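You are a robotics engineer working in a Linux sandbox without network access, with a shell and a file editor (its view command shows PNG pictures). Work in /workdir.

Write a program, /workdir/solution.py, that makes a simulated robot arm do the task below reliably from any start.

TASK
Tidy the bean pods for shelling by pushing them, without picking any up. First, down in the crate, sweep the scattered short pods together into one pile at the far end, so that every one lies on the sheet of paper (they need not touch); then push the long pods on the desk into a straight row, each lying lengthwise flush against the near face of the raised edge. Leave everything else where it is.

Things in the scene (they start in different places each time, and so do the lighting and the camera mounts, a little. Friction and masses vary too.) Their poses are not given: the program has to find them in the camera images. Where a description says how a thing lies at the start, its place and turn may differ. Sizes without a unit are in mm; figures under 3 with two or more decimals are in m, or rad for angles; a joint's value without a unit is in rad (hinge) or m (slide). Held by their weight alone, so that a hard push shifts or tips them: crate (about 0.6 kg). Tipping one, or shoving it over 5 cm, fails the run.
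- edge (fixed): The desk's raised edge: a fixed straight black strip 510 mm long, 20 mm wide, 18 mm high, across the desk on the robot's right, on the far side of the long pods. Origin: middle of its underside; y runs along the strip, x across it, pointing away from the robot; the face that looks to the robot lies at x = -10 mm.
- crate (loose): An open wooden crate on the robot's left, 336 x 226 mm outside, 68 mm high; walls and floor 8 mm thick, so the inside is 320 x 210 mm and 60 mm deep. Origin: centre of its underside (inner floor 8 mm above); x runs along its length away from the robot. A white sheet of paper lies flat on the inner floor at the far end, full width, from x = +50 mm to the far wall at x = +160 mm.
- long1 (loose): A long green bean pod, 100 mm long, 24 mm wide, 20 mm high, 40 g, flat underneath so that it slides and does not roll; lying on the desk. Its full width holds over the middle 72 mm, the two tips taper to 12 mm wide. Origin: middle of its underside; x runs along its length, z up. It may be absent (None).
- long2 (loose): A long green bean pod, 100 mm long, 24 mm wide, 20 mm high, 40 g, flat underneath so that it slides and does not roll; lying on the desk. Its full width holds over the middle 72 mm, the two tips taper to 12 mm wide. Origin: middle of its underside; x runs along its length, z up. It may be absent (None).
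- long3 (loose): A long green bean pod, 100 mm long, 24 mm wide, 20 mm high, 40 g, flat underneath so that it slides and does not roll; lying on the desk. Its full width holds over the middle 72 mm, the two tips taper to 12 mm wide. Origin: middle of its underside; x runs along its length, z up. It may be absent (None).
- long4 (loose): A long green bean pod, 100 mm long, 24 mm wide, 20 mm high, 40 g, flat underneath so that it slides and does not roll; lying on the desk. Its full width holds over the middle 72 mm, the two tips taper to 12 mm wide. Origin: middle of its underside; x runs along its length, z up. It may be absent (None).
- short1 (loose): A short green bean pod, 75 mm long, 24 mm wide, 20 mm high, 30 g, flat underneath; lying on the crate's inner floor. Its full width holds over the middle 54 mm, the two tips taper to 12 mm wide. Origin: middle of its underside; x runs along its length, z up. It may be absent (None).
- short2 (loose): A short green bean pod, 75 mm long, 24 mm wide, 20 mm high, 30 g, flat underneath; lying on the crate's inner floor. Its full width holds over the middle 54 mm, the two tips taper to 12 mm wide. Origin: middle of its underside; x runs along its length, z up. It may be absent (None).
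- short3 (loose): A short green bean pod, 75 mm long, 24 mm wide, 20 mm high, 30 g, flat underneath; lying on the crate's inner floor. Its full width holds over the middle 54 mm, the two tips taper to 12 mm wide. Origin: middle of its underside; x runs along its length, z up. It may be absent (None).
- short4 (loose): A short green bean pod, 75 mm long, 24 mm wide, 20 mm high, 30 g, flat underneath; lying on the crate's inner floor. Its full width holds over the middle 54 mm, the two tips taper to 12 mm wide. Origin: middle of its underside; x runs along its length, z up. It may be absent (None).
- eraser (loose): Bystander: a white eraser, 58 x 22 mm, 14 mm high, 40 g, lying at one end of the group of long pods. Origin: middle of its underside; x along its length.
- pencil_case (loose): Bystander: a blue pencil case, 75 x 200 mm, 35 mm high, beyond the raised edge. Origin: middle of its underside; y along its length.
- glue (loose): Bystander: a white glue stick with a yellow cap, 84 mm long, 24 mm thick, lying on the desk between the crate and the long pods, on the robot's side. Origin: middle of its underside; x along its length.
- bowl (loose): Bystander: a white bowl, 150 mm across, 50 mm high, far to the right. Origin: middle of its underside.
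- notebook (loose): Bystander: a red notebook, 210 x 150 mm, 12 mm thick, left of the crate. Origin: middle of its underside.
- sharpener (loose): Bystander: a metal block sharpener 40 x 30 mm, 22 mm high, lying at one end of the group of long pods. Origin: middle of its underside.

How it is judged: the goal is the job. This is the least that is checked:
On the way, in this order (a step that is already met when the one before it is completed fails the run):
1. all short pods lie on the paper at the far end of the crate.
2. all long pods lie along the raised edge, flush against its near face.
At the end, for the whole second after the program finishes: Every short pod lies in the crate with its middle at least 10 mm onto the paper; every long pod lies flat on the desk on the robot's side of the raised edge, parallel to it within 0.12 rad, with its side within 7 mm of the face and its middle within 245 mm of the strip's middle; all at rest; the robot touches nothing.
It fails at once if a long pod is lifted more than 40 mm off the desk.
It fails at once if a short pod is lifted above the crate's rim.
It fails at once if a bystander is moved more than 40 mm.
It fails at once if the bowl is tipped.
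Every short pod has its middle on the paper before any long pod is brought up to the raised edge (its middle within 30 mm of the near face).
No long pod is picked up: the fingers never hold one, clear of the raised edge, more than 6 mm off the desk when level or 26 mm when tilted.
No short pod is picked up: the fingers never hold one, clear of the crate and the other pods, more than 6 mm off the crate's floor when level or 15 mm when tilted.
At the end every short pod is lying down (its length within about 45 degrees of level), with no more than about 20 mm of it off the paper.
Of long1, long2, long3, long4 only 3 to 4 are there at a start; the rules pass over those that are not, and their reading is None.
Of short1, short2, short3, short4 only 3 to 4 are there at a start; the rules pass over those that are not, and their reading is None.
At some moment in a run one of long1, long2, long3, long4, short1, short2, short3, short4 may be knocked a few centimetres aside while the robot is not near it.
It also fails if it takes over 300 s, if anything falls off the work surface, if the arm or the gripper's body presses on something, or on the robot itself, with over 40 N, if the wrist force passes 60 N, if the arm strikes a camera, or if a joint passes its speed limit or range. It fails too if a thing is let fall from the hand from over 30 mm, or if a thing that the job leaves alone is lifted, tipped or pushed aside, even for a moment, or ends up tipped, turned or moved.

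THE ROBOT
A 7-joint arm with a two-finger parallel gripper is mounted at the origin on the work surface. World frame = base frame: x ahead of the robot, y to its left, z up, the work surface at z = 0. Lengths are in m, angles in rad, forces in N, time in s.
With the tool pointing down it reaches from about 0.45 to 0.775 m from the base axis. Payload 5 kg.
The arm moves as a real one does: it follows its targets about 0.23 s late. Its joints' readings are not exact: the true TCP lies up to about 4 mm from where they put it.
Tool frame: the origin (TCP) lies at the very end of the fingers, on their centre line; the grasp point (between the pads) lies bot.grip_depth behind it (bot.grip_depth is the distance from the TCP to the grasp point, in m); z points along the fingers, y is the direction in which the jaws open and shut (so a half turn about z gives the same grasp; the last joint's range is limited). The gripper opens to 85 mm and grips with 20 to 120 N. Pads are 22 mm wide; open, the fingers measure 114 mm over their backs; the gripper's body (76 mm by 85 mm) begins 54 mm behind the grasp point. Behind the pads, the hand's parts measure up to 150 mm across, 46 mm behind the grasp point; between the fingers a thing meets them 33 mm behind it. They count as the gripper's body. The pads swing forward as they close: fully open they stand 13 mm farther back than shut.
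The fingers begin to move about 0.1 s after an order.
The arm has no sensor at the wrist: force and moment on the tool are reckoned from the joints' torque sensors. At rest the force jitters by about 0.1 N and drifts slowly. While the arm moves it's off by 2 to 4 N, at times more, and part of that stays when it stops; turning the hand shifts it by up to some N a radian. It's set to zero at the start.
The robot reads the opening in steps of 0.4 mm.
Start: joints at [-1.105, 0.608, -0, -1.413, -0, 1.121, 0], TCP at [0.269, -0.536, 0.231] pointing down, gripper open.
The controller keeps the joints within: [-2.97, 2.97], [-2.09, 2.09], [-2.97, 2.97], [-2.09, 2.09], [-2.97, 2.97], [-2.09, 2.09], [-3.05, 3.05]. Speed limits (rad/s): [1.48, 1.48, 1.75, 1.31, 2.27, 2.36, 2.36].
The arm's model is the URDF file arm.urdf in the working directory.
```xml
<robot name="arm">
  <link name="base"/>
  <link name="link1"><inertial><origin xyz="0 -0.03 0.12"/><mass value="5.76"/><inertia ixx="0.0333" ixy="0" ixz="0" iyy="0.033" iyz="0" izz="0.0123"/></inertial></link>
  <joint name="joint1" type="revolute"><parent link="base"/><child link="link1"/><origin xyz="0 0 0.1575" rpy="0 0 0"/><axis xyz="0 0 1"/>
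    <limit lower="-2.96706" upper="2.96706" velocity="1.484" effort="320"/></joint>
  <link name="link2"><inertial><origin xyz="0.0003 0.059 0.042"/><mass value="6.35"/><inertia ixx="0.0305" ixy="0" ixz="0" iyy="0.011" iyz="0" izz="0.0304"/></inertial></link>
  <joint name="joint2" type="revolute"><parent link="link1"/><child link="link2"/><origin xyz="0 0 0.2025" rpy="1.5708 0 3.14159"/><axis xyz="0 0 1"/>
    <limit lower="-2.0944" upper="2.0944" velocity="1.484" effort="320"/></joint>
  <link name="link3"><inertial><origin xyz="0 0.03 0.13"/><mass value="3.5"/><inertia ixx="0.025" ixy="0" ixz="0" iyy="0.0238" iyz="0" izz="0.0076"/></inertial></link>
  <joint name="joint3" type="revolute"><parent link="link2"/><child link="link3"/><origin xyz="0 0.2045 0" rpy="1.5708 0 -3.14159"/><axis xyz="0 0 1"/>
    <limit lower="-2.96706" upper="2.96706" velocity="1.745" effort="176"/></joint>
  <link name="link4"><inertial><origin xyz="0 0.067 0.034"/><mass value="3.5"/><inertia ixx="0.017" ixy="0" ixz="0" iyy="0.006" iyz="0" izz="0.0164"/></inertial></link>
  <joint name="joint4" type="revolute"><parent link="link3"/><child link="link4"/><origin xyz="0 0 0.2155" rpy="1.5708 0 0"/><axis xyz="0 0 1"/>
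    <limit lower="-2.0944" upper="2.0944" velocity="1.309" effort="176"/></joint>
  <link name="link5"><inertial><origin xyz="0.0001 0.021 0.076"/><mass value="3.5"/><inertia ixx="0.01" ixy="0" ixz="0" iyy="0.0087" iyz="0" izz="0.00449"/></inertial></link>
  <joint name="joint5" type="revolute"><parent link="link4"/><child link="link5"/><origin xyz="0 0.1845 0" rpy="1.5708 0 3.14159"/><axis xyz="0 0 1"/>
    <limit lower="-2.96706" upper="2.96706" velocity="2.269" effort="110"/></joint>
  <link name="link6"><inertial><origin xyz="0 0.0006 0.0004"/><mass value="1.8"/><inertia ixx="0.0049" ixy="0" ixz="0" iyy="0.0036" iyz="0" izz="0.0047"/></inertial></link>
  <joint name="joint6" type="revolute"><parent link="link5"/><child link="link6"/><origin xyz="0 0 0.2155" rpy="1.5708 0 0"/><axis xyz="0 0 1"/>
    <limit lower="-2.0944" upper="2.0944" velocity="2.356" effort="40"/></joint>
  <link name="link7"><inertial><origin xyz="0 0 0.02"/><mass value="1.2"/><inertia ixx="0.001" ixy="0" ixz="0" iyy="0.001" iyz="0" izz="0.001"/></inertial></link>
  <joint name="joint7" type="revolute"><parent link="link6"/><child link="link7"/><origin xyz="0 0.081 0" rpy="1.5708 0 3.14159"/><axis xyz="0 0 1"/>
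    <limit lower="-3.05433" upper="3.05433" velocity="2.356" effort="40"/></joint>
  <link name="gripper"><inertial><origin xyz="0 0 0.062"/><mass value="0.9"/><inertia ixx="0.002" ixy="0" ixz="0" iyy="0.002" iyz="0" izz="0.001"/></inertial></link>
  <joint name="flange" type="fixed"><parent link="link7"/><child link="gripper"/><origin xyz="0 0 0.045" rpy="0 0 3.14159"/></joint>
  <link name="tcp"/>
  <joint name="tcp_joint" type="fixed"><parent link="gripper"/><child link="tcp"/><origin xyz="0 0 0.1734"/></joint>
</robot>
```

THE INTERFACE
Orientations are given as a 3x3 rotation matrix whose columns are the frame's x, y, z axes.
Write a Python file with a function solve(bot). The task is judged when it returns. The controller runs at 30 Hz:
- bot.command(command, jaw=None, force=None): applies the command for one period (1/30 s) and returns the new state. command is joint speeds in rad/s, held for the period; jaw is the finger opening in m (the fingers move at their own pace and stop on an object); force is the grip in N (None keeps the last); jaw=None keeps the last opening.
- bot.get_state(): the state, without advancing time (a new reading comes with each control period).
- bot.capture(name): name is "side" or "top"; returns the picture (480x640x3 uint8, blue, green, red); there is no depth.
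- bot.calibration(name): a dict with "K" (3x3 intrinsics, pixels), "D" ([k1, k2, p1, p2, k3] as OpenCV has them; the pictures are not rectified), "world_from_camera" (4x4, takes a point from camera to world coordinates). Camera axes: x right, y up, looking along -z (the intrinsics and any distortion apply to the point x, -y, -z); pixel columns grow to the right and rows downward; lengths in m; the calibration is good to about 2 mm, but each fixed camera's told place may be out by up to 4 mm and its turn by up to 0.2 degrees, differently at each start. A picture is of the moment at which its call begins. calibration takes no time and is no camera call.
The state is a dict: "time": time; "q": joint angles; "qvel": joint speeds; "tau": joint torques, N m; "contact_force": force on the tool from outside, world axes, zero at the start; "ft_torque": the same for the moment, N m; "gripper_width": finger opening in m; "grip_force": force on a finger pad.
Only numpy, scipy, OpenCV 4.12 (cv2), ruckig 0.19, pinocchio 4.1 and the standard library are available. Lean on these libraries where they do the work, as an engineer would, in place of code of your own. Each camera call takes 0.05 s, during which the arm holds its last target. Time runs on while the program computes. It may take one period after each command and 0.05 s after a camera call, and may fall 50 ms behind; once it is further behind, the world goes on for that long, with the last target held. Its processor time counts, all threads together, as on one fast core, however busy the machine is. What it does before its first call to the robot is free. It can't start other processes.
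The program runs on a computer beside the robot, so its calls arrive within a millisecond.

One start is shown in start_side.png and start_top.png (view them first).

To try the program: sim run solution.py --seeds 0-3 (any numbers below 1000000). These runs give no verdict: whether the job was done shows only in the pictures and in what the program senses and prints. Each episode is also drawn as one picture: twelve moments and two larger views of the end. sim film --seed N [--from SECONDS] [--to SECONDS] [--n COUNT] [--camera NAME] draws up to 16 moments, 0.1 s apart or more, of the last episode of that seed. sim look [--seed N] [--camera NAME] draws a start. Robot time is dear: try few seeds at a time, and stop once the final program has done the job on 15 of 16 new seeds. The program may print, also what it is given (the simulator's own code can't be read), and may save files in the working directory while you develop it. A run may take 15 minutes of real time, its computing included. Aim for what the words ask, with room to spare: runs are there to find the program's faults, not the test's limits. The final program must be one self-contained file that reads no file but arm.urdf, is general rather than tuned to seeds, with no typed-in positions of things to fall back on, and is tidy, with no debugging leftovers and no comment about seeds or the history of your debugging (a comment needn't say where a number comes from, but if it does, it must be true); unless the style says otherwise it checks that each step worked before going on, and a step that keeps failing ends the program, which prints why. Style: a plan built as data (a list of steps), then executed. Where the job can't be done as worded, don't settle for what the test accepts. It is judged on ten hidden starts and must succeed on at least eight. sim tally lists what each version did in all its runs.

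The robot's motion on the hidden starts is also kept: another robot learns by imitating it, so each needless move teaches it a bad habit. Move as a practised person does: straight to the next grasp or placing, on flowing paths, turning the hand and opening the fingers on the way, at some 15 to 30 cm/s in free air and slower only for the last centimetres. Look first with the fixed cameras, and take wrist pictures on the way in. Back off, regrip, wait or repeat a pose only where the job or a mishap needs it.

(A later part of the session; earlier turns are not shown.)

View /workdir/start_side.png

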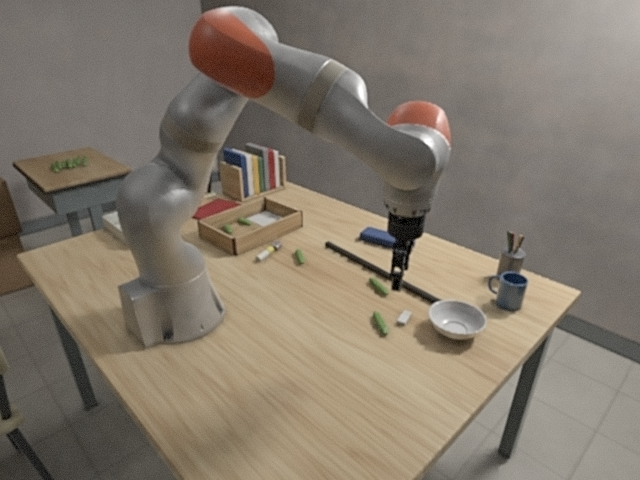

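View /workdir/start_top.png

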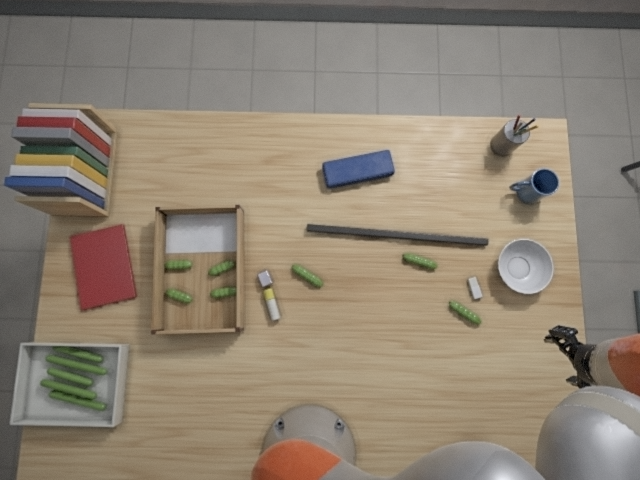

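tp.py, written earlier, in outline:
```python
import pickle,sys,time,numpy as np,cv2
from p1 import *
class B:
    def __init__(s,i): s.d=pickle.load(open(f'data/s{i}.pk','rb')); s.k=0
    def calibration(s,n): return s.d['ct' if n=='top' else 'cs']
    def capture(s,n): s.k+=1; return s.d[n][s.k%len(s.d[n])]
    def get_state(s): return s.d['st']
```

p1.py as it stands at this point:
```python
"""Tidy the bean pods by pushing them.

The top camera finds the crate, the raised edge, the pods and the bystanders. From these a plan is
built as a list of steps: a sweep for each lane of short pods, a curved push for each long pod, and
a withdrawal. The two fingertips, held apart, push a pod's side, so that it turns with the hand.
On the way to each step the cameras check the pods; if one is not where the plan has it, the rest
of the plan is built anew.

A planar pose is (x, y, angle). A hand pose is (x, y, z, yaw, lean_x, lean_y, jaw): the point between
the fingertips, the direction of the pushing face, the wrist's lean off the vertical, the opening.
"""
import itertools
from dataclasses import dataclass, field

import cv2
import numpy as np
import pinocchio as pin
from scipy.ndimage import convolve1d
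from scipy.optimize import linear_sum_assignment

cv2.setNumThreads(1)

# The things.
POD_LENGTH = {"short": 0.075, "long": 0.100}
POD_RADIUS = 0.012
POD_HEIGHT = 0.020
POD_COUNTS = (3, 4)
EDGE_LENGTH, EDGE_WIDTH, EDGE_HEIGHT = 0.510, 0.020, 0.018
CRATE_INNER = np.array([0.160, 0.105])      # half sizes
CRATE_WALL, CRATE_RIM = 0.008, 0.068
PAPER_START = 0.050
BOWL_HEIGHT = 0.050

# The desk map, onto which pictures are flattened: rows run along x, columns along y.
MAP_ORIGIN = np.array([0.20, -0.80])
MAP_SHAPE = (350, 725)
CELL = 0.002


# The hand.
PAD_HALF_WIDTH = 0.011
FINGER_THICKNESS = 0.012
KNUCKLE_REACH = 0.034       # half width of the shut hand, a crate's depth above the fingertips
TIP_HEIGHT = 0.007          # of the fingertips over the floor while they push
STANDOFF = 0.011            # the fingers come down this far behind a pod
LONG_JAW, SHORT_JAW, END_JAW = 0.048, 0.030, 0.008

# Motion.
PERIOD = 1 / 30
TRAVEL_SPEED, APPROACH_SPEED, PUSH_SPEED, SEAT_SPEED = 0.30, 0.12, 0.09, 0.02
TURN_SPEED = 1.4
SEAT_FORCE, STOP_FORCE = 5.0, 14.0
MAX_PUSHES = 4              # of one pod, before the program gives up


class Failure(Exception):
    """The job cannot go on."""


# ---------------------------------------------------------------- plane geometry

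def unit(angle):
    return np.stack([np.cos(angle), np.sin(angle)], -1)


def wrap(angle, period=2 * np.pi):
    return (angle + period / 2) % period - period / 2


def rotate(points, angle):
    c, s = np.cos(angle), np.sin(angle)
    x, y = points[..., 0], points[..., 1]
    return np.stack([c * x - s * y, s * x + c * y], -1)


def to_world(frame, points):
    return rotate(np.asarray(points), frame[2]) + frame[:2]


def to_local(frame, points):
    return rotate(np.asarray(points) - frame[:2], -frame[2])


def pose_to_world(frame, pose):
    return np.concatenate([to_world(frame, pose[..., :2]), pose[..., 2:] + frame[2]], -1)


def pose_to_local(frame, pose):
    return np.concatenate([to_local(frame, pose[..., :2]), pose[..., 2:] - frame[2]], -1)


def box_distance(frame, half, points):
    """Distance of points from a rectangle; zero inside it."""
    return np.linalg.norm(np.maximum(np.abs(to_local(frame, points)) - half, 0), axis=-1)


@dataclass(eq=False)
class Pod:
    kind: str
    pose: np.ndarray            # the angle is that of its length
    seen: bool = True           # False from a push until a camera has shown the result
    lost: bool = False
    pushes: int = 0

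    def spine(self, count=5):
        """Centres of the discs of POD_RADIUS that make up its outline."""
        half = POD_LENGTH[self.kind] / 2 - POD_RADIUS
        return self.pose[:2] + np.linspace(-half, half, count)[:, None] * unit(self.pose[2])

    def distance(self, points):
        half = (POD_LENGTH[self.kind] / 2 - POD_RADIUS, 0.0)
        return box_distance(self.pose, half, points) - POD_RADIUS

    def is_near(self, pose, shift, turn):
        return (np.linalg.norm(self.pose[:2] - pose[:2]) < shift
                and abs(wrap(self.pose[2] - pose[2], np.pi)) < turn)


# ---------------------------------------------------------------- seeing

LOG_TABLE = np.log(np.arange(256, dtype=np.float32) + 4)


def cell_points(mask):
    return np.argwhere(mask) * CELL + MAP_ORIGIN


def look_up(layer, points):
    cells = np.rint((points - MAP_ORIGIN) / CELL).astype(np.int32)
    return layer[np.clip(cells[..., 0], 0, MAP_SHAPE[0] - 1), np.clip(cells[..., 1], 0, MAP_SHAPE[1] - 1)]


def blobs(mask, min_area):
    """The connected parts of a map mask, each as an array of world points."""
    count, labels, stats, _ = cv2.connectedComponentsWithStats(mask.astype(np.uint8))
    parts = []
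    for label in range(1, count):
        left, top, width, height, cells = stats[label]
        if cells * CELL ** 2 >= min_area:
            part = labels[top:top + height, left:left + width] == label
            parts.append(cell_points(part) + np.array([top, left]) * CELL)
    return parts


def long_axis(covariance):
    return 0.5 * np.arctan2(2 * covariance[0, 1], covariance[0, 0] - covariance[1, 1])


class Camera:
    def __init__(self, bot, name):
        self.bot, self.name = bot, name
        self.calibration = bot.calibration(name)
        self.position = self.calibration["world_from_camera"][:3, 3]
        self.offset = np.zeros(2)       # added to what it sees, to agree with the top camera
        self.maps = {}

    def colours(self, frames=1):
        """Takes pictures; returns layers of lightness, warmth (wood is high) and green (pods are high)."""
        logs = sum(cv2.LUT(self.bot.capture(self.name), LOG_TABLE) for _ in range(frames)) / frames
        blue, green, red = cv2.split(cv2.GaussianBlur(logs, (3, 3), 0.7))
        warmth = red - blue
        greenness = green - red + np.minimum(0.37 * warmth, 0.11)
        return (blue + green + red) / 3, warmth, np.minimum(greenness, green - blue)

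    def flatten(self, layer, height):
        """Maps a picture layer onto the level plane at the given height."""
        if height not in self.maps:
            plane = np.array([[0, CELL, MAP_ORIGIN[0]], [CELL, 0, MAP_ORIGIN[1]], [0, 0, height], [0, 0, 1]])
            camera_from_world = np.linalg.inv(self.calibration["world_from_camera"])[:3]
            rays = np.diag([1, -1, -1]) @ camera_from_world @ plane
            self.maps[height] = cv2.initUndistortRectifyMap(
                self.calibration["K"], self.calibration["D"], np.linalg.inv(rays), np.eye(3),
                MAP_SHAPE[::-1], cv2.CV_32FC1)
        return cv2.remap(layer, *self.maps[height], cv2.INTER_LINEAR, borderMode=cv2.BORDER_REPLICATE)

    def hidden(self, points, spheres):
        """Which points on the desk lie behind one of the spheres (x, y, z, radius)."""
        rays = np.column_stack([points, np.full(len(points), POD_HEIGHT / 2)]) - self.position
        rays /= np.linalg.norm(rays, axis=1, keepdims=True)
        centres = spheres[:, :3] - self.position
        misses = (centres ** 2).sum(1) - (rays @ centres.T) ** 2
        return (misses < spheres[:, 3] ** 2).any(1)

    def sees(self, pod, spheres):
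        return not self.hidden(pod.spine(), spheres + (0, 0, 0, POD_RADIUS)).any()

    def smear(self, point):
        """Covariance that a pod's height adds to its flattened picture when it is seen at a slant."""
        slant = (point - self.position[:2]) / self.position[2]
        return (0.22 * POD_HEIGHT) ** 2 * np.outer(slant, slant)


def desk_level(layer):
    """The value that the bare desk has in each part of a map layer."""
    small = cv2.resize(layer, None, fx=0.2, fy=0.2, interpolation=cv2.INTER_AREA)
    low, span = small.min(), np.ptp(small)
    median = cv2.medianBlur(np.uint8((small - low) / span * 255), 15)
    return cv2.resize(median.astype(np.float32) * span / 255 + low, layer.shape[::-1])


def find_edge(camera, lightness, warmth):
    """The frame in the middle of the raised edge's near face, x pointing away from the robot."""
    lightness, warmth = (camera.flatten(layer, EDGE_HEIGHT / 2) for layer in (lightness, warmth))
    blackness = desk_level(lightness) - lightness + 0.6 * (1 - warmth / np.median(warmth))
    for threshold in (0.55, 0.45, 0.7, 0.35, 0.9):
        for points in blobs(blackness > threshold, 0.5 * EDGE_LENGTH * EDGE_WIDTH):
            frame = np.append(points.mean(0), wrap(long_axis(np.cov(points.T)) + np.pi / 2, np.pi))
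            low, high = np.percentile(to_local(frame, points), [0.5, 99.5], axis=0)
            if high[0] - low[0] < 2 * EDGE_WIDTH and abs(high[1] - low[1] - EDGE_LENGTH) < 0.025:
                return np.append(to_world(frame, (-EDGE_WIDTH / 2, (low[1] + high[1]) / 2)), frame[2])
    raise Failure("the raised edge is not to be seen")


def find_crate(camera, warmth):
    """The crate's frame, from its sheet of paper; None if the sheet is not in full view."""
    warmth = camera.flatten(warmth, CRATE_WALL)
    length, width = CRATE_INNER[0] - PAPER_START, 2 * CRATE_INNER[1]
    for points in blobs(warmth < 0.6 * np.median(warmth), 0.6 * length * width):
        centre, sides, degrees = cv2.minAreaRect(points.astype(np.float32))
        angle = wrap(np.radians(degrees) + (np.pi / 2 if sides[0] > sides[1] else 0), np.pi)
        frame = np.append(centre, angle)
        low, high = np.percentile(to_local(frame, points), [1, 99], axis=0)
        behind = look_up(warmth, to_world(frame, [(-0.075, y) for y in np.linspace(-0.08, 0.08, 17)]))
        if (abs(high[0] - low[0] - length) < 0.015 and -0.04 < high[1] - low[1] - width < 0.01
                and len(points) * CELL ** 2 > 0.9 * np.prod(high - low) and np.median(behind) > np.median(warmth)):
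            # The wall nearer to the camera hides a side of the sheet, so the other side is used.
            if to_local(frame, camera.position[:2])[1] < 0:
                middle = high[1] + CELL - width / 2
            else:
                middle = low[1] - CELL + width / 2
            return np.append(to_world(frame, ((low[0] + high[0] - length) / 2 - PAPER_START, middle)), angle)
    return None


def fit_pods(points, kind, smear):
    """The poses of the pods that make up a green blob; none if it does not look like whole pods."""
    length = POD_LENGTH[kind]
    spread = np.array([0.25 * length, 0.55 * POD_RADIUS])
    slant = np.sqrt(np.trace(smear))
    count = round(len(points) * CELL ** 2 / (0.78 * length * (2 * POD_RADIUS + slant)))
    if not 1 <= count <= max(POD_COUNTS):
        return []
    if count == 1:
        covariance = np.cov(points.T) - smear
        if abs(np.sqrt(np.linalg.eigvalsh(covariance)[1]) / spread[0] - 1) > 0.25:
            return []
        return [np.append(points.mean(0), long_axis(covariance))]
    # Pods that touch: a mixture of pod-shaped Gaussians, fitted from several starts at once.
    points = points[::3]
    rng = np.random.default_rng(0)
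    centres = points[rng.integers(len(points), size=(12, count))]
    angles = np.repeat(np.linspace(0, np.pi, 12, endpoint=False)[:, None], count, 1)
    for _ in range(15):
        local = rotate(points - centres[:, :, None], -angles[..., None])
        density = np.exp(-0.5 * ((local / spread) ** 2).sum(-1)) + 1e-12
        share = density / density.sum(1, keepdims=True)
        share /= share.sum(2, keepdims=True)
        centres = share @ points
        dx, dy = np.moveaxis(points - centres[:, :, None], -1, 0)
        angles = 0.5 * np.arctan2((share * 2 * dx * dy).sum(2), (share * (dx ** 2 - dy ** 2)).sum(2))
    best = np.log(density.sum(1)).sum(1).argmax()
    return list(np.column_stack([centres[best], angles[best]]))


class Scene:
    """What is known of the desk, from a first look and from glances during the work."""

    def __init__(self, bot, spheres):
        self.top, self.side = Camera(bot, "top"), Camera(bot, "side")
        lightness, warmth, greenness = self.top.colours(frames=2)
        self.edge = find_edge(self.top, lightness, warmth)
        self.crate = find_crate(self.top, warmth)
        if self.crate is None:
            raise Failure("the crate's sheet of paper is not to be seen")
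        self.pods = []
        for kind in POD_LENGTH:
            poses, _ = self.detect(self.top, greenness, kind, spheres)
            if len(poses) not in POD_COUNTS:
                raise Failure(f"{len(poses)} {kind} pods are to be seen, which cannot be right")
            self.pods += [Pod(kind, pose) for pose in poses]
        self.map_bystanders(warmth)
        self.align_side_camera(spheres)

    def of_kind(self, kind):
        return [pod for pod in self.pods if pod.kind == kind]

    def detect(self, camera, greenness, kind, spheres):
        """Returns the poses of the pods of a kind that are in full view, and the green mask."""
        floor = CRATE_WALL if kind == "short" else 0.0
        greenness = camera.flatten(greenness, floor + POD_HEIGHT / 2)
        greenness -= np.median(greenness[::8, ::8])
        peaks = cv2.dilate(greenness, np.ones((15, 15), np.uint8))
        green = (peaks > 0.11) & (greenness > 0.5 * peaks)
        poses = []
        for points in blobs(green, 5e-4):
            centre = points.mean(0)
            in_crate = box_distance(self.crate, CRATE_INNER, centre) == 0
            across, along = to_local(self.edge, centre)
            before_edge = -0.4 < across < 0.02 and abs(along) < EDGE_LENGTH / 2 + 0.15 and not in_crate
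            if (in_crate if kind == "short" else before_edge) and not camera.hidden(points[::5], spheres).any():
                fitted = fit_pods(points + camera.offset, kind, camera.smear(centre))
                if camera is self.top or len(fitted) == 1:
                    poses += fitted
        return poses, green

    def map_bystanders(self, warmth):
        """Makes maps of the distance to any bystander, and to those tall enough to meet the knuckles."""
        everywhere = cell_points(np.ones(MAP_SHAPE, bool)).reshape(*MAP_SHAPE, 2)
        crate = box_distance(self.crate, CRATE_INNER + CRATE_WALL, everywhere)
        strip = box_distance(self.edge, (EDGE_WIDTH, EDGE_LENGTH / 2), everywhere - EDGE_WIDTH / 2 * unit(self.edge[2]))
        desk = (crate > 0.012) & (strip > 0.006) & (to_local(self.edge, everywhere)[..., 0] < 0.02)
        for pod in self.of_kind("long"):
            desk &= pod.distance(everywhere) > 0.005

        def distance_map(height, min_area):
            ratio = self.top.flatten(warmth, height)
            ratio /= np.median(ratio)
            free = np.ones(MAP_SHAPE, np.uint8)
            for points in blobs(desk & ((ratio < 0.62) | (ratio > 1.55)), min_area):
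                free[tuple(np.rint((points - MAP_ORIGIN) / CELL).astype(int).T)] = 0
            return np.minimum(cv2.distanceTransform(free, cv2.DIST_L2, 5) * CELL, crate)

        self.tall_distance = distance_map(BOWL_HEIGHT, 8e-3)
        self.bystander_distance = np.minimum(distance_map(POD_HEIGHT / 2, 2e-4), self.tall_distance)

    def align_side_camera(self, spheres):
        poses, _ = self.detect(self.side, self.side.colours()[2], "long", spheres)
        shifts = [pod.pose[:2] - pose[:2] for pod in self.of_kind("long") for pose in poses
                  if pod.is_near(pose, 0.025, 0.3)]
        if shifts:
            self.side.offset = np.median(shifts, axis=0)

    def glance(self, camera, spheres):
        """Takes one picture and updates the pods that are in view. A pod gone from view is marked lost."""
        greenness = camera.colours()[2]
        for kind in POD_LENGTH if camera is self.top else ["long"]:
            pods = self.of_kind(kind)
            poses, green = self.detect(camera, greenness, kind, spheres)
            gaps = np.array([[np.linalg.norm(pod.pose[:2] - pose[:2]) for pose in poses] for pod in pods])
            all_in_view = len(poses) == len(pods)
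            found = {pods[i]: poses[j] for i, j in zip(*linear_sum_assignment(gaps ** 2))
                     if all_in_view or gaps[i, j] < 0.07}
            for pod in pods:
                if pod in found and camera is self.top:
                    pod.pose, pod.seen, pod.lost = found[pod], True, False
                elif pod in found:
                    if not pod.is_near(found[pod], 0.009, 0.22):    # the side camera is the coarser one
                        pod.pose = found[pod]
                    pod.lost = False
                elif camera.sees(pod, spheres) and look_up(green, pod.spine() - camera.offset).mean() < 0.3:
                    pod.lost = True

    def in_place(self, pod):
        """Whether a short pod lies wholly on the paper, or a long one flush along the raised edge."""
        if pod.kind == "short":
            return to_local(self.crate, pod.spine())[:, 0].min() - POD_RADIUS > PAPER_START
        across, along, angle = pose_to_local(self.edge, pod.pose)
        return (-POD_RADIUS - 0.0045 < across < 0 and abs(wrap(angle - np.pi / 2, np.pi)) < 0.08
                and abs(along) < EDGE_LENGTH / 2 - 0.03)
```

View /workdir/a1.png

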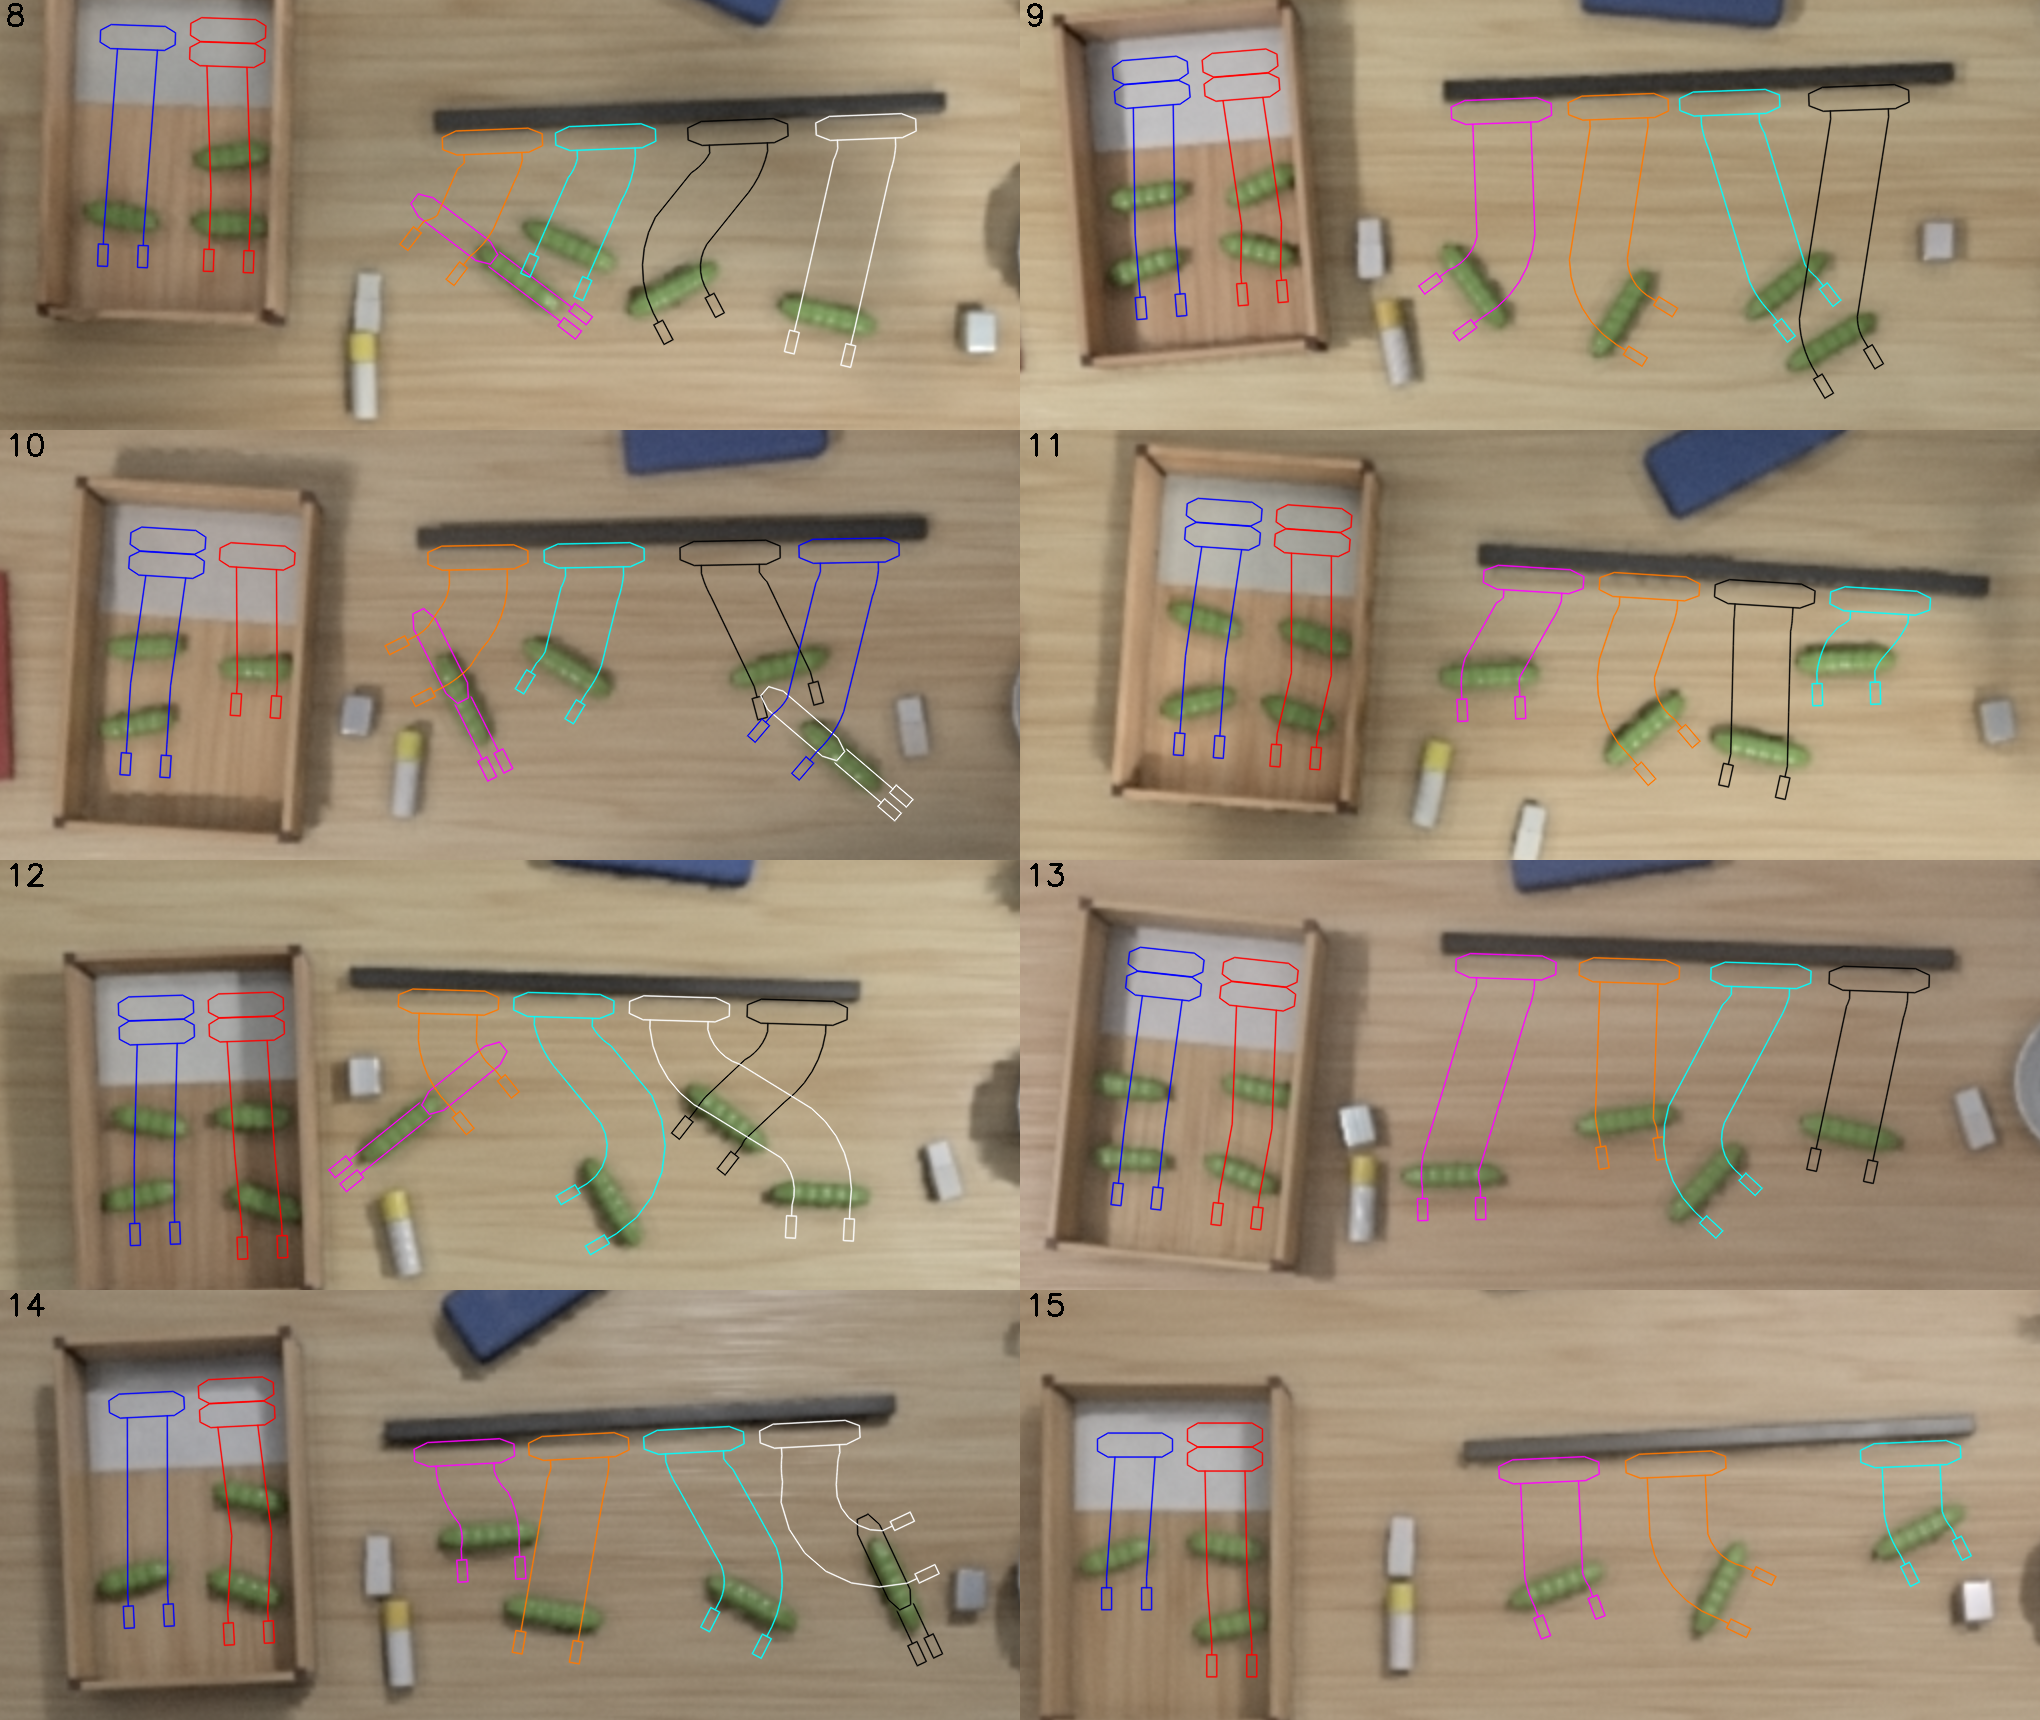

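```bash
cd /workdir; cat > p3.py <<'E'


# ---------------------------------------------------------------- moving

class Arm:
    """Follows hand poses, one for each control period."""
    WRIST_LENGTH = 0.2994           # from the wrist's centre to the TCP
    SHOULDER_HEIGHT = 0.36
    MIN_WRIST_DISTANCE = 0.426      # from the shoulder, with the elbow just short of its limit
    FREE_JOINTS = [0, 1, 3, 4, 5, 6]    # the elbow is kept upright

    def __init__(self, bot):
        self.bot = bot
        self.model = pin.buildModelFromUrdf("arm.urdf")
        self.data = self.model.createData()
        self.tcp = self.model.getFrameId("tcp")
        self.state = bot.get_state()
        self.target = np.array(self.state["q"])
        jaw = self.state["gripper_width"]
        tool = self.forward(self.target)
        tip = tool.translation - self.pad_setback(jaw) * tool.rotation[:, 2]
        self.pose = np.array([*tip, np.arctan2(tool.rotation[1, 0], tool.rotation[0, 0]), 0, 0, jaw])

    @staticmethod
    def pad_setback(jaw):
        """How far the fingertips stand behind the TCP, as they swing back on opening."""
        return 0.0572 - np.sqrt(0.0575 ** 2 - (jaw / 2 - 0.0057) ** 2)

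    def forward(self, q):
        pin.framesForwardKinematics(self.model, self.data, q)
        return self.data.oMf[self.tcp].copy()

    def tip(self):
        """Where the joints' readings put the fingertips."""
        tool = self.forward(np.array(self.state["q"]))
        return tool.translation - self.pad_setback(self.pose[6]) * tool.rotation[:, 2]

    def placement(self, pose):
        """The tool's placement for a hand pose. Close to the base the wrist leans out, to stay in reach."""
        tip, yaw, lean, jaw = pose[:3].copy(), pose[3], pose[4:6], pose[6]
        wrist = tip[:2] + self.WRIST_LENGTH * lean
        rise = tip[2] + self.WRIST_LENGTH - self.SHOULDER_HEIGHT
        radius = np.linalg.norm(wrist)
        lacking = np.sqrt(max(self.MIN_WRIST_DISTANCE ** 2 - rise ** 2, 0)) - radius
        lean = lean + max(lacking, 0) / self.WRIST_LENGTH * wrist / radius
        rotation = pin.exp3(np.array([-lean[1], lean[0], 0])) @ pin.rpy.rpyToMatrix(np.pi, 0, yaw)
        tip[2] += 0.5 * np.abs(rotation[2, :2]) @ (PAD_HALF_WIDTH, jaw / 2 + FINGER_THICKNESS)
        return pin.SE3(rotation, tip + self.pad_setback(jaw) * rotation[:, 2])

    def solve(self, pose, q):
        goal, q = self.placement(pose), q.copy()
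        for _ in range(30):
            error = pin.log6(self.forward(q).actInv(goal)).vector
            if np.abs(error).max() < 2e-5:
                return q
            jacobian = pin.computeFrameJacobian(self.model, self.data, q, self.tcp)[:, self.FREE_JOINTS]
            q[self.FREE_JOINTS] += np.clip(np.linalg.solve(jacobian, error), -0.4, 0.4)
        raise Failure(f"the hand cannot reach {pose[:3].round(3)}")

    def spheres(self, q=None):
        """Spheres (x, y, z, radius) that enclose the arm and hand, to tell what they hide from a camera."""
        tool = self.forward(np.array(self.state["q"]) if q is None else q)
        shoulder, elbow, wrist = (self.data.oMi[joint].translation for joint in (2, 4, 6))
        chain = [np.linspace([*shoulder, 0.115], [*elbow, 0.110], 6), np.linspace([*elbow, 0.100], [*wrist, 0.092], 7)]
        knuckle = KNUCKLE_REACH + self.pose[6] / 2
        hand = [(0.23, 0.065), (0.19, 0.055), (0.14, 0.058), (0.10, 0.072), (0.06, knuckle), (0.02, knuckle - 0.015)]
        return np.vstack(chain + [[*(tool.translation - back * tool.rotation[:, 2]), size] for back, size in hand])

    def nearest_turn(self, path):
        """The path, turned by the half turns that leave the wrist the least to do within its range."""
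        azimuth = np.arctan2(path[:, 1], path[:, 0])
        options = [path + (0, 0, 0, turns * np.pi, 0, 0, 0) for turns in range(-3, 4)]
        within = [option for option in options if np.abs(
            self.target[6] + azimuth - self.target[0] - option[:, 3] + self.pose[3]).max() < 2.8]
        return min(within, key=lambda option: abs(option[0, 3] - self.pose[3]))

    def step(self, pose):
        limits = 0.9 * self.model.velocityLimit
        speeds = (self.solve(pose, self.target) - self.target) / PERIOD
        speeds /= max(np.abs(speeds / limits).max(), 1)
        self.state = self.bot.command(speeds, jaw=float(pose[6]))
        self.target += speeds * PERIOD
        self.pose = pose

    def brake(self, poses):
        """Comes to rest along the poses that were to follow."""
        poses = np.vstack([self.pose, poses])
        for at in np.cumsum([0.8, 0.6, 0.4, 0.2]):
            self.step(np.array([np.interp(at, np.arange(len(poses)), column) for column in poses.T]))


def travel(scene, start, goal):
    """Legs (pose, speed) that release the pod, arch over what is in the way, and come down at the goal."""
    share = np.linspace(0, 1, 25)
    ease = share ** 2 * (3 - 2 * share)
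    arch = start + ease[:, None] * (goal - start)
    radius, azimuth = (np.interp(ease, (0, 1), ends) for ends in zip(
        *((np.linalg.norm(pose[:2]), np.arctan2(pose[1], pose[0])) for pose in (start, goal))))
    arch[:, :2] = radius[:, None] * unit(azimuth)
    if all(box_distance(scene.crate, CRATE_INNER, pose[:2]) == 0 for pose in (start, goal)):
        safe = np.full(len(share), CRATE_WALL + POD_HEIGHT + 0.014)
    else:
        safe = np.interp(look_up(scene.tall_distance, arch[:, :2]), (0.05, 0.11), (CRATE_RIM + 0.018, POD_HEIGHT + 0.016))
    arch[:, 2] = np.interp(ease, (0, 1), (max(start[2], safe[0]), max(goal[2], safe[-1])))
    hump = 4 * share * (1 - share)
    distance = np.linalg.norm(goal[:2] - start[:2])
    wanted = min(0.03, 0.12 * distance) if start[2] < 2 * CRATE_RIM else 0.0
    arch[:, 2] += hump * max(wanted, ((safe - arch[:, 2])[4:-4] / hump[4:-4]).max())
    arch[:, 2] = np.maximum(arch[:, 2], safe)
    legs = [(pose, TRAVEL_SPEED) for pose in arch]
    legs[0] = (arch[0], 0.6 * TRAVEL_SPEED)
    if arch[-1, 2] > goal[2] + 0.04:
        legs.append((goal + (0, 0, 0.03, 0, 0, 0, 0), 0.7 * TRAVEL_SPEED))
    return legs


def timed(start, legs):
    """Hand poses for each period along the legs, with corners rounded; and the period each leg ends in."""
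    poses = np.array([start] + [pose for pose, _ in legs])
    change = np.diff(poses, axis=0)
    seconds = np.max([np.linalg.norm(change[:, :3], axis=1) / [speed for _, speed in legs],
                      np.abs(change[:, 3]) / TURN_SPEED, np.abs(change[:, 6]) / JAW_SPEED], axis=0)
    window = np.hanning(11)[1:-1]
    ticks = len(window) // 2 + np.append(0, np.cumsum(seconds + 1e-9)) / PERIOD
    clock = np.arange(1, np.ceil(ticks[-1]) + len(window) // 2 + 1)
    samples = np.column_stack([np.interp(clock, ticks, column) for column in poses.T])
    return convolve1d(samples, window / window.sum(), axis=0, mode="nearest"), ticks[1:].astype(int)


# ---------------------------------------------------------------- executing

class Worker:
    """Carries out steps. Each returns None if all went as planned, or else what went wrong."""

    def __init__(self, bot):
        self.arm = Arm(bot)
        self.scene = Scene(bot, self.arm.spheres())
        self.release = np.zeros(7)      # the move that takes the fingers off the pod last pushed
        self.edge_error = None          # how much farther off the edge was felt than seen

    def approach(self, goal):
        legs = [(self.arm.pose + self.release, APPROACH_SPEED)]
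        self.release = np.zeros(7)
        return legs + travel(self.scene, legs[0][0], goal)

    def glances(self, step, poses):
        """When, on the way to a step, each camera gets its best and latest view of the pods that matter."""
        scene, q = self.scene, self.arm.target
        watched = [pod for pod in scene.pods if pod in step.before or (pod.kind == "short" and not pod.seen)]
        last = len(poses) - 1
        views = []
        for tick in range(last % 4 + LAG_TICKS, last + 1, 4):
            q = self.arm.solve(poses[tick - LAG_TICKS], q)
            spheres = self.arm.spheres(q)
            views.append((sum(scene.top.sees(pod, spheres + (0, 0, 0, 0.01)) for pod in watched), tick))
        if all(pod.kind == "short" for pod in step.before):
            return {max(views, default=(0, last))[1]: scene.top}
        top = min(max(views, default=(0, last))[1], last)
        return {top: scene.top, last if top < last else max(last - 4, 0): scene.side}

    def push(self, step, plan):
        arm, scene = self.arm, self.scene
        on_desk = all(pod.kind == "long" for pod in step.before)
        path = arm.nearest_turn(step.path)
        normal = np.pad(unit(scene.edge[2]), (0, 5))
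        if on_desk and self.edge_error is not None:
            path = path + self.edge_error * normal
        legs = self.approach(path[0])
        arrival = len(legs) - 1
        legs += [(path[0], APPROACH_SPEED)] + [(pose, PUSH_SPEED) for pose in path[1:]]
        if step.seat:
            doubt = 0.008 if self.edge_error is None else 0.005
            while (legs[-1][0] - path[-1]) @ normal > -doubt and len(legs) > arrival + 2:
                legs.pop()
            legs += [(path[-1] - doubt * normal, PUSH_SPEED), (path[-1] + 0.014 * normal, SEAT_SPEED)]
        poses, ticks = timed(arm.pose, legs)
        descent, seating = ticks[arrival], ticks[-2] if step.seat else len(poses)
        glances = self.glances(step, poses[:descent])

        for tick, pose in enumerate(poses[:descent]):
            arm.step(pose)
            if tick in glances:
                scene.glance(glances[tick], arm.spheres())
                if on_desk and tick == max(glances):
                    for pod in scene.of_kind("short"):      # these must be seen in place before the long ones
                        pod.lost = pod.lost or not pod.seen
                if fault := plan_fault(scene, plan):
                    arm.brake(poses[tick + 1:])
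                    return fault

        forces, stopped = [arm.state["contact_force"]], False
        for tick in range(descent, len(poses)):
            arm.step(poses[tick])
            forces.append(arm.state["contact_force"])
            rise = forces[-1] - np.median(forces[-15:], axis=0)
            stopped = np.linalg.norm(rise) > STOP_FORCE or (tick >= seating and -rise @ normal[:3] > SEAT_FORCE)
            if stopped:
                break
        depth = (arm.tip() - path[-1, :3]) @ normal[:3]
        if stopped:     # the target runs ahead of the hand: draw it back before the force builds up
            for back in (5, 10, 12):
                arm.step(poses[max(tick - back, 0)])
        heading = wrap(step.path[-1, 3] - path[-1, 3]) + arm.pose[3]
        self.release[:3] = (*(-0.005 * unit(heading)), 0.004)

        seated = step.seat and stopped and abs(depth) < (0.012 if self.edge_error is None else 0.007)
        if seated:
            self.edge_error = (self.edge_error or 0.0) + depth
        worked = seated if step.seat else not stopped
        for pod, pose in step.after.items():
            pod.pose, pod.seen, pod.lost, pod.pushes = pose, False, not worked, pod.pushes + 1
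        if not worked:
            return "the fingers met something early" if stopped else "the pod was not felt to meet the edge"
        return None

    def withdraw(self):
        arm, scene = self.arm, self.scene
        margin = 0.05 if any(pod.lost for pod in scene.pods) else 0.012
        azimuth = np.arctan2(arm.pose[1], arm.pose[0])
        radius = np.clip(np.linalg.norm(arm.pose[:2]), 0.45, 0.52)
        goal = np.array([*(radius * unit(azimuth)), CRATE_RIM + 0.04, arm.pose[3], 0, 0, arm.pose[6]])
        spheres = arm.spheres(arm.solve(goal, arm.target)) + (0, 0, 0, margin)
        for swing in sorted(np.arange(-1.3, 1.3, 0.04) - azimuth, key=abs):
            swung = np.hstack([rotate(spheres[:, :2], swing), spheres[:, 2:]])
            if all(scene.top.sees(pod, swung) for pod in scene.pods):
                break
        goal[:2], goal[3] = rotate(goal[:2], swing), goal[3] + swing
        poses, _ = timed(arm.pose, self.approach(goal))
        for pose in [*poses] + [goal] * LAG_TICKS:
            arm.step(pose)
        for pod in scene.pods:
            pod.seen = False
        scene.glance(scene.top, arm.spheres())
        for pod in scene.pods:
            pod.lost = not pod.seen
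        return plan_fault(scene, [])

    def run(self):
        """Executes the plan, building the rest of it anew whenever a step reports a fault."""
        plan, faults = build_plan(self.scene, self.arm.pose[:2]), 0
        while plan:
            step = plan[0]
            print(f"{self.arm.state['time']:5.1f} s: {step.name}")
            if isinstance(step, Push) and max(pod.pushes for pod in step.before) >= MAX_PUSHES:
                raise Failure(f"a pod is still out of place after {MAX_PUSHES} pushes")
            fault = self.push(step, plan) if isinstance(step, Push) else self.withdraw()
            if fault is None:
                plan.pop(0)
                continue
            faults += 1
            if faults > MAX_FAULTS:
                raise Failure(f"the plan keeps failing; the last time, {fault}")
            print(f"         {fault}: planning again")
            plan = build_plan(self.scene, self.arm.pose[:2])


def solve(bot):
    try:
        Worker(bot).run()
        print("Done: the short pods are on the paper, and the long pods in a row along the edge.")
    except Failure as reason:
        print(f"Stopped: {reason}.")
E
python - <<'E'
s=open('p1.py').read()
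s=s.replace("TURN_SPEED = 1.4\n","TURN_SPEED, JAW_SPEED = 1.4, 0.1\nLAG_TICKS = 7               # periods by which the arm trails its target\n")
s=s.replace("MAX_PUSHES = 4              # of one pod, before the program gives up\n","MAX_PUSHES, MAX_FAULTS = 6, 14      # pushes of one pod, and new plans, before the program gives up\n")
s=s.replace('''"""The crate's frame, from its sheet of paper; None if the sheet is not in full view."""''','''"""The crate's frame, from its sheet of paper."""''')
s=s.replace("""middle)), angle)
    return None""","""middle)), angle)
    raise Failure("the crate's sheet of paper is not to be seen")""")
s=s.replace("""        if self.crate is None:
            raise Failure("the crate's sheet of paper is not to be seen")
""","")
open('p1.py','w').write(s)
E
cat > dbg.py <<'E'


# ---- development logging
import pickle, os, time as _t
_solve=solve; _W=Worker; LOG={'cmd':[],'img':[],'ev':[]}
class Worker(_W):
    def __init__(s,bot):
        super().__init__(bot); LOG['w']=s
    def push(s,step,plan):
        t0=s.arm.state['time']; r=super().push(step,plan)
        LOG['ev'].append((t0,s.arm.state['time'],step.name,step.path,list(step.after.values()),r))
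        if step.seat: print('         edge_error',None if s.edge_error is None else round(s.edge_error*1e3,1))
        return r
_g=Scene.glance
def _gl(s,c,sp):
    old=[p.pose for p in s.pods]; seen=[p.seen for p in s.pods]; _g(s,c,sp)
    o=[]
    for p,q,sn in zip(s.pods,old,seen):
        f=s.edge if p.kind=='long' else s.crate
        if p.lost: o.append(p.kind[0]+':LOST')
        elif p.pose is not q:
            d=pose_to_local(f,p.pose)-pose_to_local(f,q)
            if not sn or np.hypot(*d[:2])>.003: o.append('%s%s:(%.0f,%.0f,%.0f)'%(p.kind[0],'' if sn else '*',d[0]*1e3,d[1]*1e3,np.degrees(wrap(d[2],np.pi))))
    print('           glance',c.name,'vis',''.join('1' if c.sees(p,sp) else '0' for p in s.pods),*o)
Scene.glance=_gl
class _B:
    def __init__(s,b): s.b=b
    def __getattr__(s,n): return getattr(s.b,n)
    def command(s,v,jaw=None):
        st=s.b.command(v,jaw=jaw); LOG['cmd'].append((np.array(v),jaw,st)); return st
    def capture(s,n):
        im=s.b.capture(n); LOG['img'].append((n,s.b.get_state(),im)); return im
def solve(bot):
    try: _solve(_B(bot))
    finally:
        w=LOG.pop('w',None)
        if w:
            s=w.scene
            print('END t=%.1f'%bot.get_state()['time'],'long',*['(%.1f,%.0f,%.1f)'%((lambda a:(-a[0]*1e3-12,a[1]*1e3,np.degrees(wrap(a[2]-np.pi/2,np.pi))))(pose_to_local(s.edge,p.pose))) for p in s.of_kind('long')],'short',*['(%.0f,%.0f,%.0f)'%((lambda a:(a[0]*1e3,a[1]*1e3,np.degrees(wrap(a[2]-np.pi/2,np.pi))))(pose_to_local(s.crate,p.pose))) for p in s.of_kind('short')])
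        LOG['ct']=bot.calibration('top'); LOG['cs']=bot.calibration('side')
        pickle.dump(LOG,open('logs/%d.pk'%int(abs(LOG['ct']['world_from_camera'][0,3])*1e6),'wb'))
        print('log',int(abs(LOG['ct']['world_from_camera'][0,3])*1e6))
E
mkdir -p logs; cat > mk.sh <<'E'
cat p1.py p2.py p3.py > solution.py; cat solution.py dbg.py > dev.py
E
sh mk.sh
cat > fake.py <<'E'
# kinematic dry run: no physics, pictures are the start's
import solution as S, numpy as np, pinocchio as pin, sys,time
from tp import B
class F(B):
    def __init__(s,i): super().__init__(i); s.st=dict(s.d['st']); s.log=[]
    def get_state(s): return s.st
    def command(s,v,jaw=None):
        s.st=dict(s.st); s.st['q']=s.st['q']+v/30; s.st['time']+=1/30; s.log.append(np.r_[s.st['q'],v]); return s.st
S.Scene.glance=lambda s,c,sp:[setattr(p,'seen',True) for p in s.pods if c is s.top and c.sees(p,sp)]
np.set_printoptions(precision=2,suppress=True,linewidth=200)
for i in range(32):
    b=F(i); w=S.Worker(b); plan=S.build_plan(w.scene,w.arm.pose[:2]); r=[]
    while plan:
        st=plan[0]
        x=w.push(st,plan) if isinstance(st,S.Push) else w.withdraw()
        if x and 'felt' not in x: r.append(x)
        for p in w.scene.pods: p.lost=False
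        plan.pop(0)
    L=np.array(b.log); print(i,'%.1f'%b.st['time'],np.abs(L[:,:7]).max(0),(np.abs(L[:,7:])/w.arm.model.velocityLimit).max(0),w.arm.pose[:2],r)
E
python fake.py
```

```text
0 24.8 [1.1  1.13 0.   2.05 0.19 1.12 2.47] [0.42 0.44 0.   0.86 0.08 0.29 0.61] [ 0.35 -0.38] []
1 24.5 [1.1  1.08 0.   2.05 0.25 1.12 0.9 ] [0.39 0.42 0.   0.8  0.14 0.23 0.65] [ 0.38 -0.35] []
2 22.2 [1.1  1.16 0.   2.03 0.22 1.12 1.15] [0.37 0.41 0.   0.82 0.16 0.28 0.63] [ 0.37 -0.37] []
3 30.1 [1.1  1.19 0.   2.05 0.35 1.12 1.61] [0.41 0.51 0.   0.84 0.18 0.22 0.63] [ 0.4  -0.33] []
4 13.4 [1.1  1.11 0.   2.05 0.11 1.12 0.63] [0.48 0.46 0.   0.89 0.04 0.28 0.69] [ 0.34 -0.31] ['a short pod is not where it was', 'a long pod is out of place', 'a long pod is out of place', 'a long pod is out of place']
5 26.2 [1.1  1.08 0.   2.05 0.23 1.12 1.06] [0.39 0.42 0.   0.77 0.15 0.28 0.67] [ 0.42 -0.3 ] []
6 31.5 [1.1  1.18 0.   1.97 0.21 1.12 1.52] [0.34 0.5  0.   0.9  0.09 0.27 0.71] [ 0.41 -0.32] []
7 29.6 [1.1  1.11 0.   1.92 0.19 1.12 2.16] [0.38 0.45 0.   0.84 0.16 0.26 0.77] [ 0.38 -0.35] []
8 32.2 [1.1  1.25 0.   2.03 0.18 1.12 1.17] [0.34 0.5  0.   0.9  0.12 0.24 0.66] [ 0.4  -0.33] []
9 32.5 [1.1  1.2  0.   2.02 0.25 1.12 1.4 ] [0.36 0.5  0.   0.89 0.1  0.28 0.69] [ 0.41 -0.32] []
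10 32.6 [1.1  1.16 0.   2.05 0.25 1.12 1.72] [0.38 0.5  0.   0.81 0.16 0.25 0.64] [ 0.41 -0.32] []
11 27.6 [1.1  1.09 0.   1.97 0.27 1.12 1.11] [0.38 0.44 0.   0.86 0.15 0.27 0.68] [ 0.37 -0.37] []
12 17.0 [1.1  0.97 0.   2.05 0.3  1.12 1.17] [0.4  0.39 0.   0.7  0.16 0.24 0.8 ] [ 0.32 -0.4 ] ['a short pod is not where it was', 'a long pod is not where the plan has it', 'a long pod is out of place', 'a long pod is out of place', 'a long pod is out of place', 'a long pod is out of place']
13 31.1 [1.1  1.18 0.   2.05 0.23 1.12 1.38] [0.37 0.51 0.   0.84 0.09 0.27 0.63] [ 0.41 -0.32] []
14 17.1 [1.1  1.07 0.   2.05 0.26 1.12 1.32] [0.43 0.45 0.   0.86 0.13 0.3  0.78] [ 0.31 -0.42] ['a short pod is not where it was', 'a long pod is out of place', 'a long pod is out of place', 'a long pod is out of place', 'a long pod is not where the plan has it', 'a long pod is out of place']
15 23.8 [1.1  1.14 0.   2.05 0.22 1.12 1.67] [0.38 0.47 0.   0.75 0.1  0.23 0.83] [ 0.37 -0.37] []
16 24.9 [1.1  1.04 0.   1.9  0.2  1.12 2.64] [0.38 0.39 0.   0.73 0.12 0.21 0.61] [ 0.4  -0.33] []
17 23.9 [1.1  1.02 0.   1.98 0.29 1.12 0.65] [0.39 0.43 0.   0.77 0.11 0.26 0.57] [ 0.37 -0.37] []
18 14.5 [1.1  0.98 0.   2.03 0.27 1.12 0.79] [0.43 0.4  0.   0.74 0.1  0.24 0.84] [ 0.31 -0.42] ['a short pod is not where it was', 'a long pod is out of place', 'a long pod is out of place', 'a long pod is out of place']
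19 32.6 [1.1  1.06 0.   2.05 0.2  1.12 1.66] [0.38 0.44 0.   0.85 0.11 0.26 0.67] [ 0.41 -0.32] []
20 28.1 [1.1  1.17 0.   1.96 0.23 1.12 2.56] [0.36 0.45 0.   0.84 0.15 0.25 0.58] [ 0.41 -0.32] []
Traceback (most recent call last):
  File "/workdir/fake.py", line 15, in <module>
    x=w.push(st,plan) if isinstance(st,S.Push) else w.withdraw()
      ~~~~~~^^^^^^^^^
  File "/workdir/solution.py", line 856, in push
    path = arm.nearest_turn(step.path)
  File "/workdir/solution.py", line 767, in nearest_turn
    return min(within, key=lambda option: abs(option[0, 3] - self.pose[3]))
ValueError: min() iterable argument is empty
```

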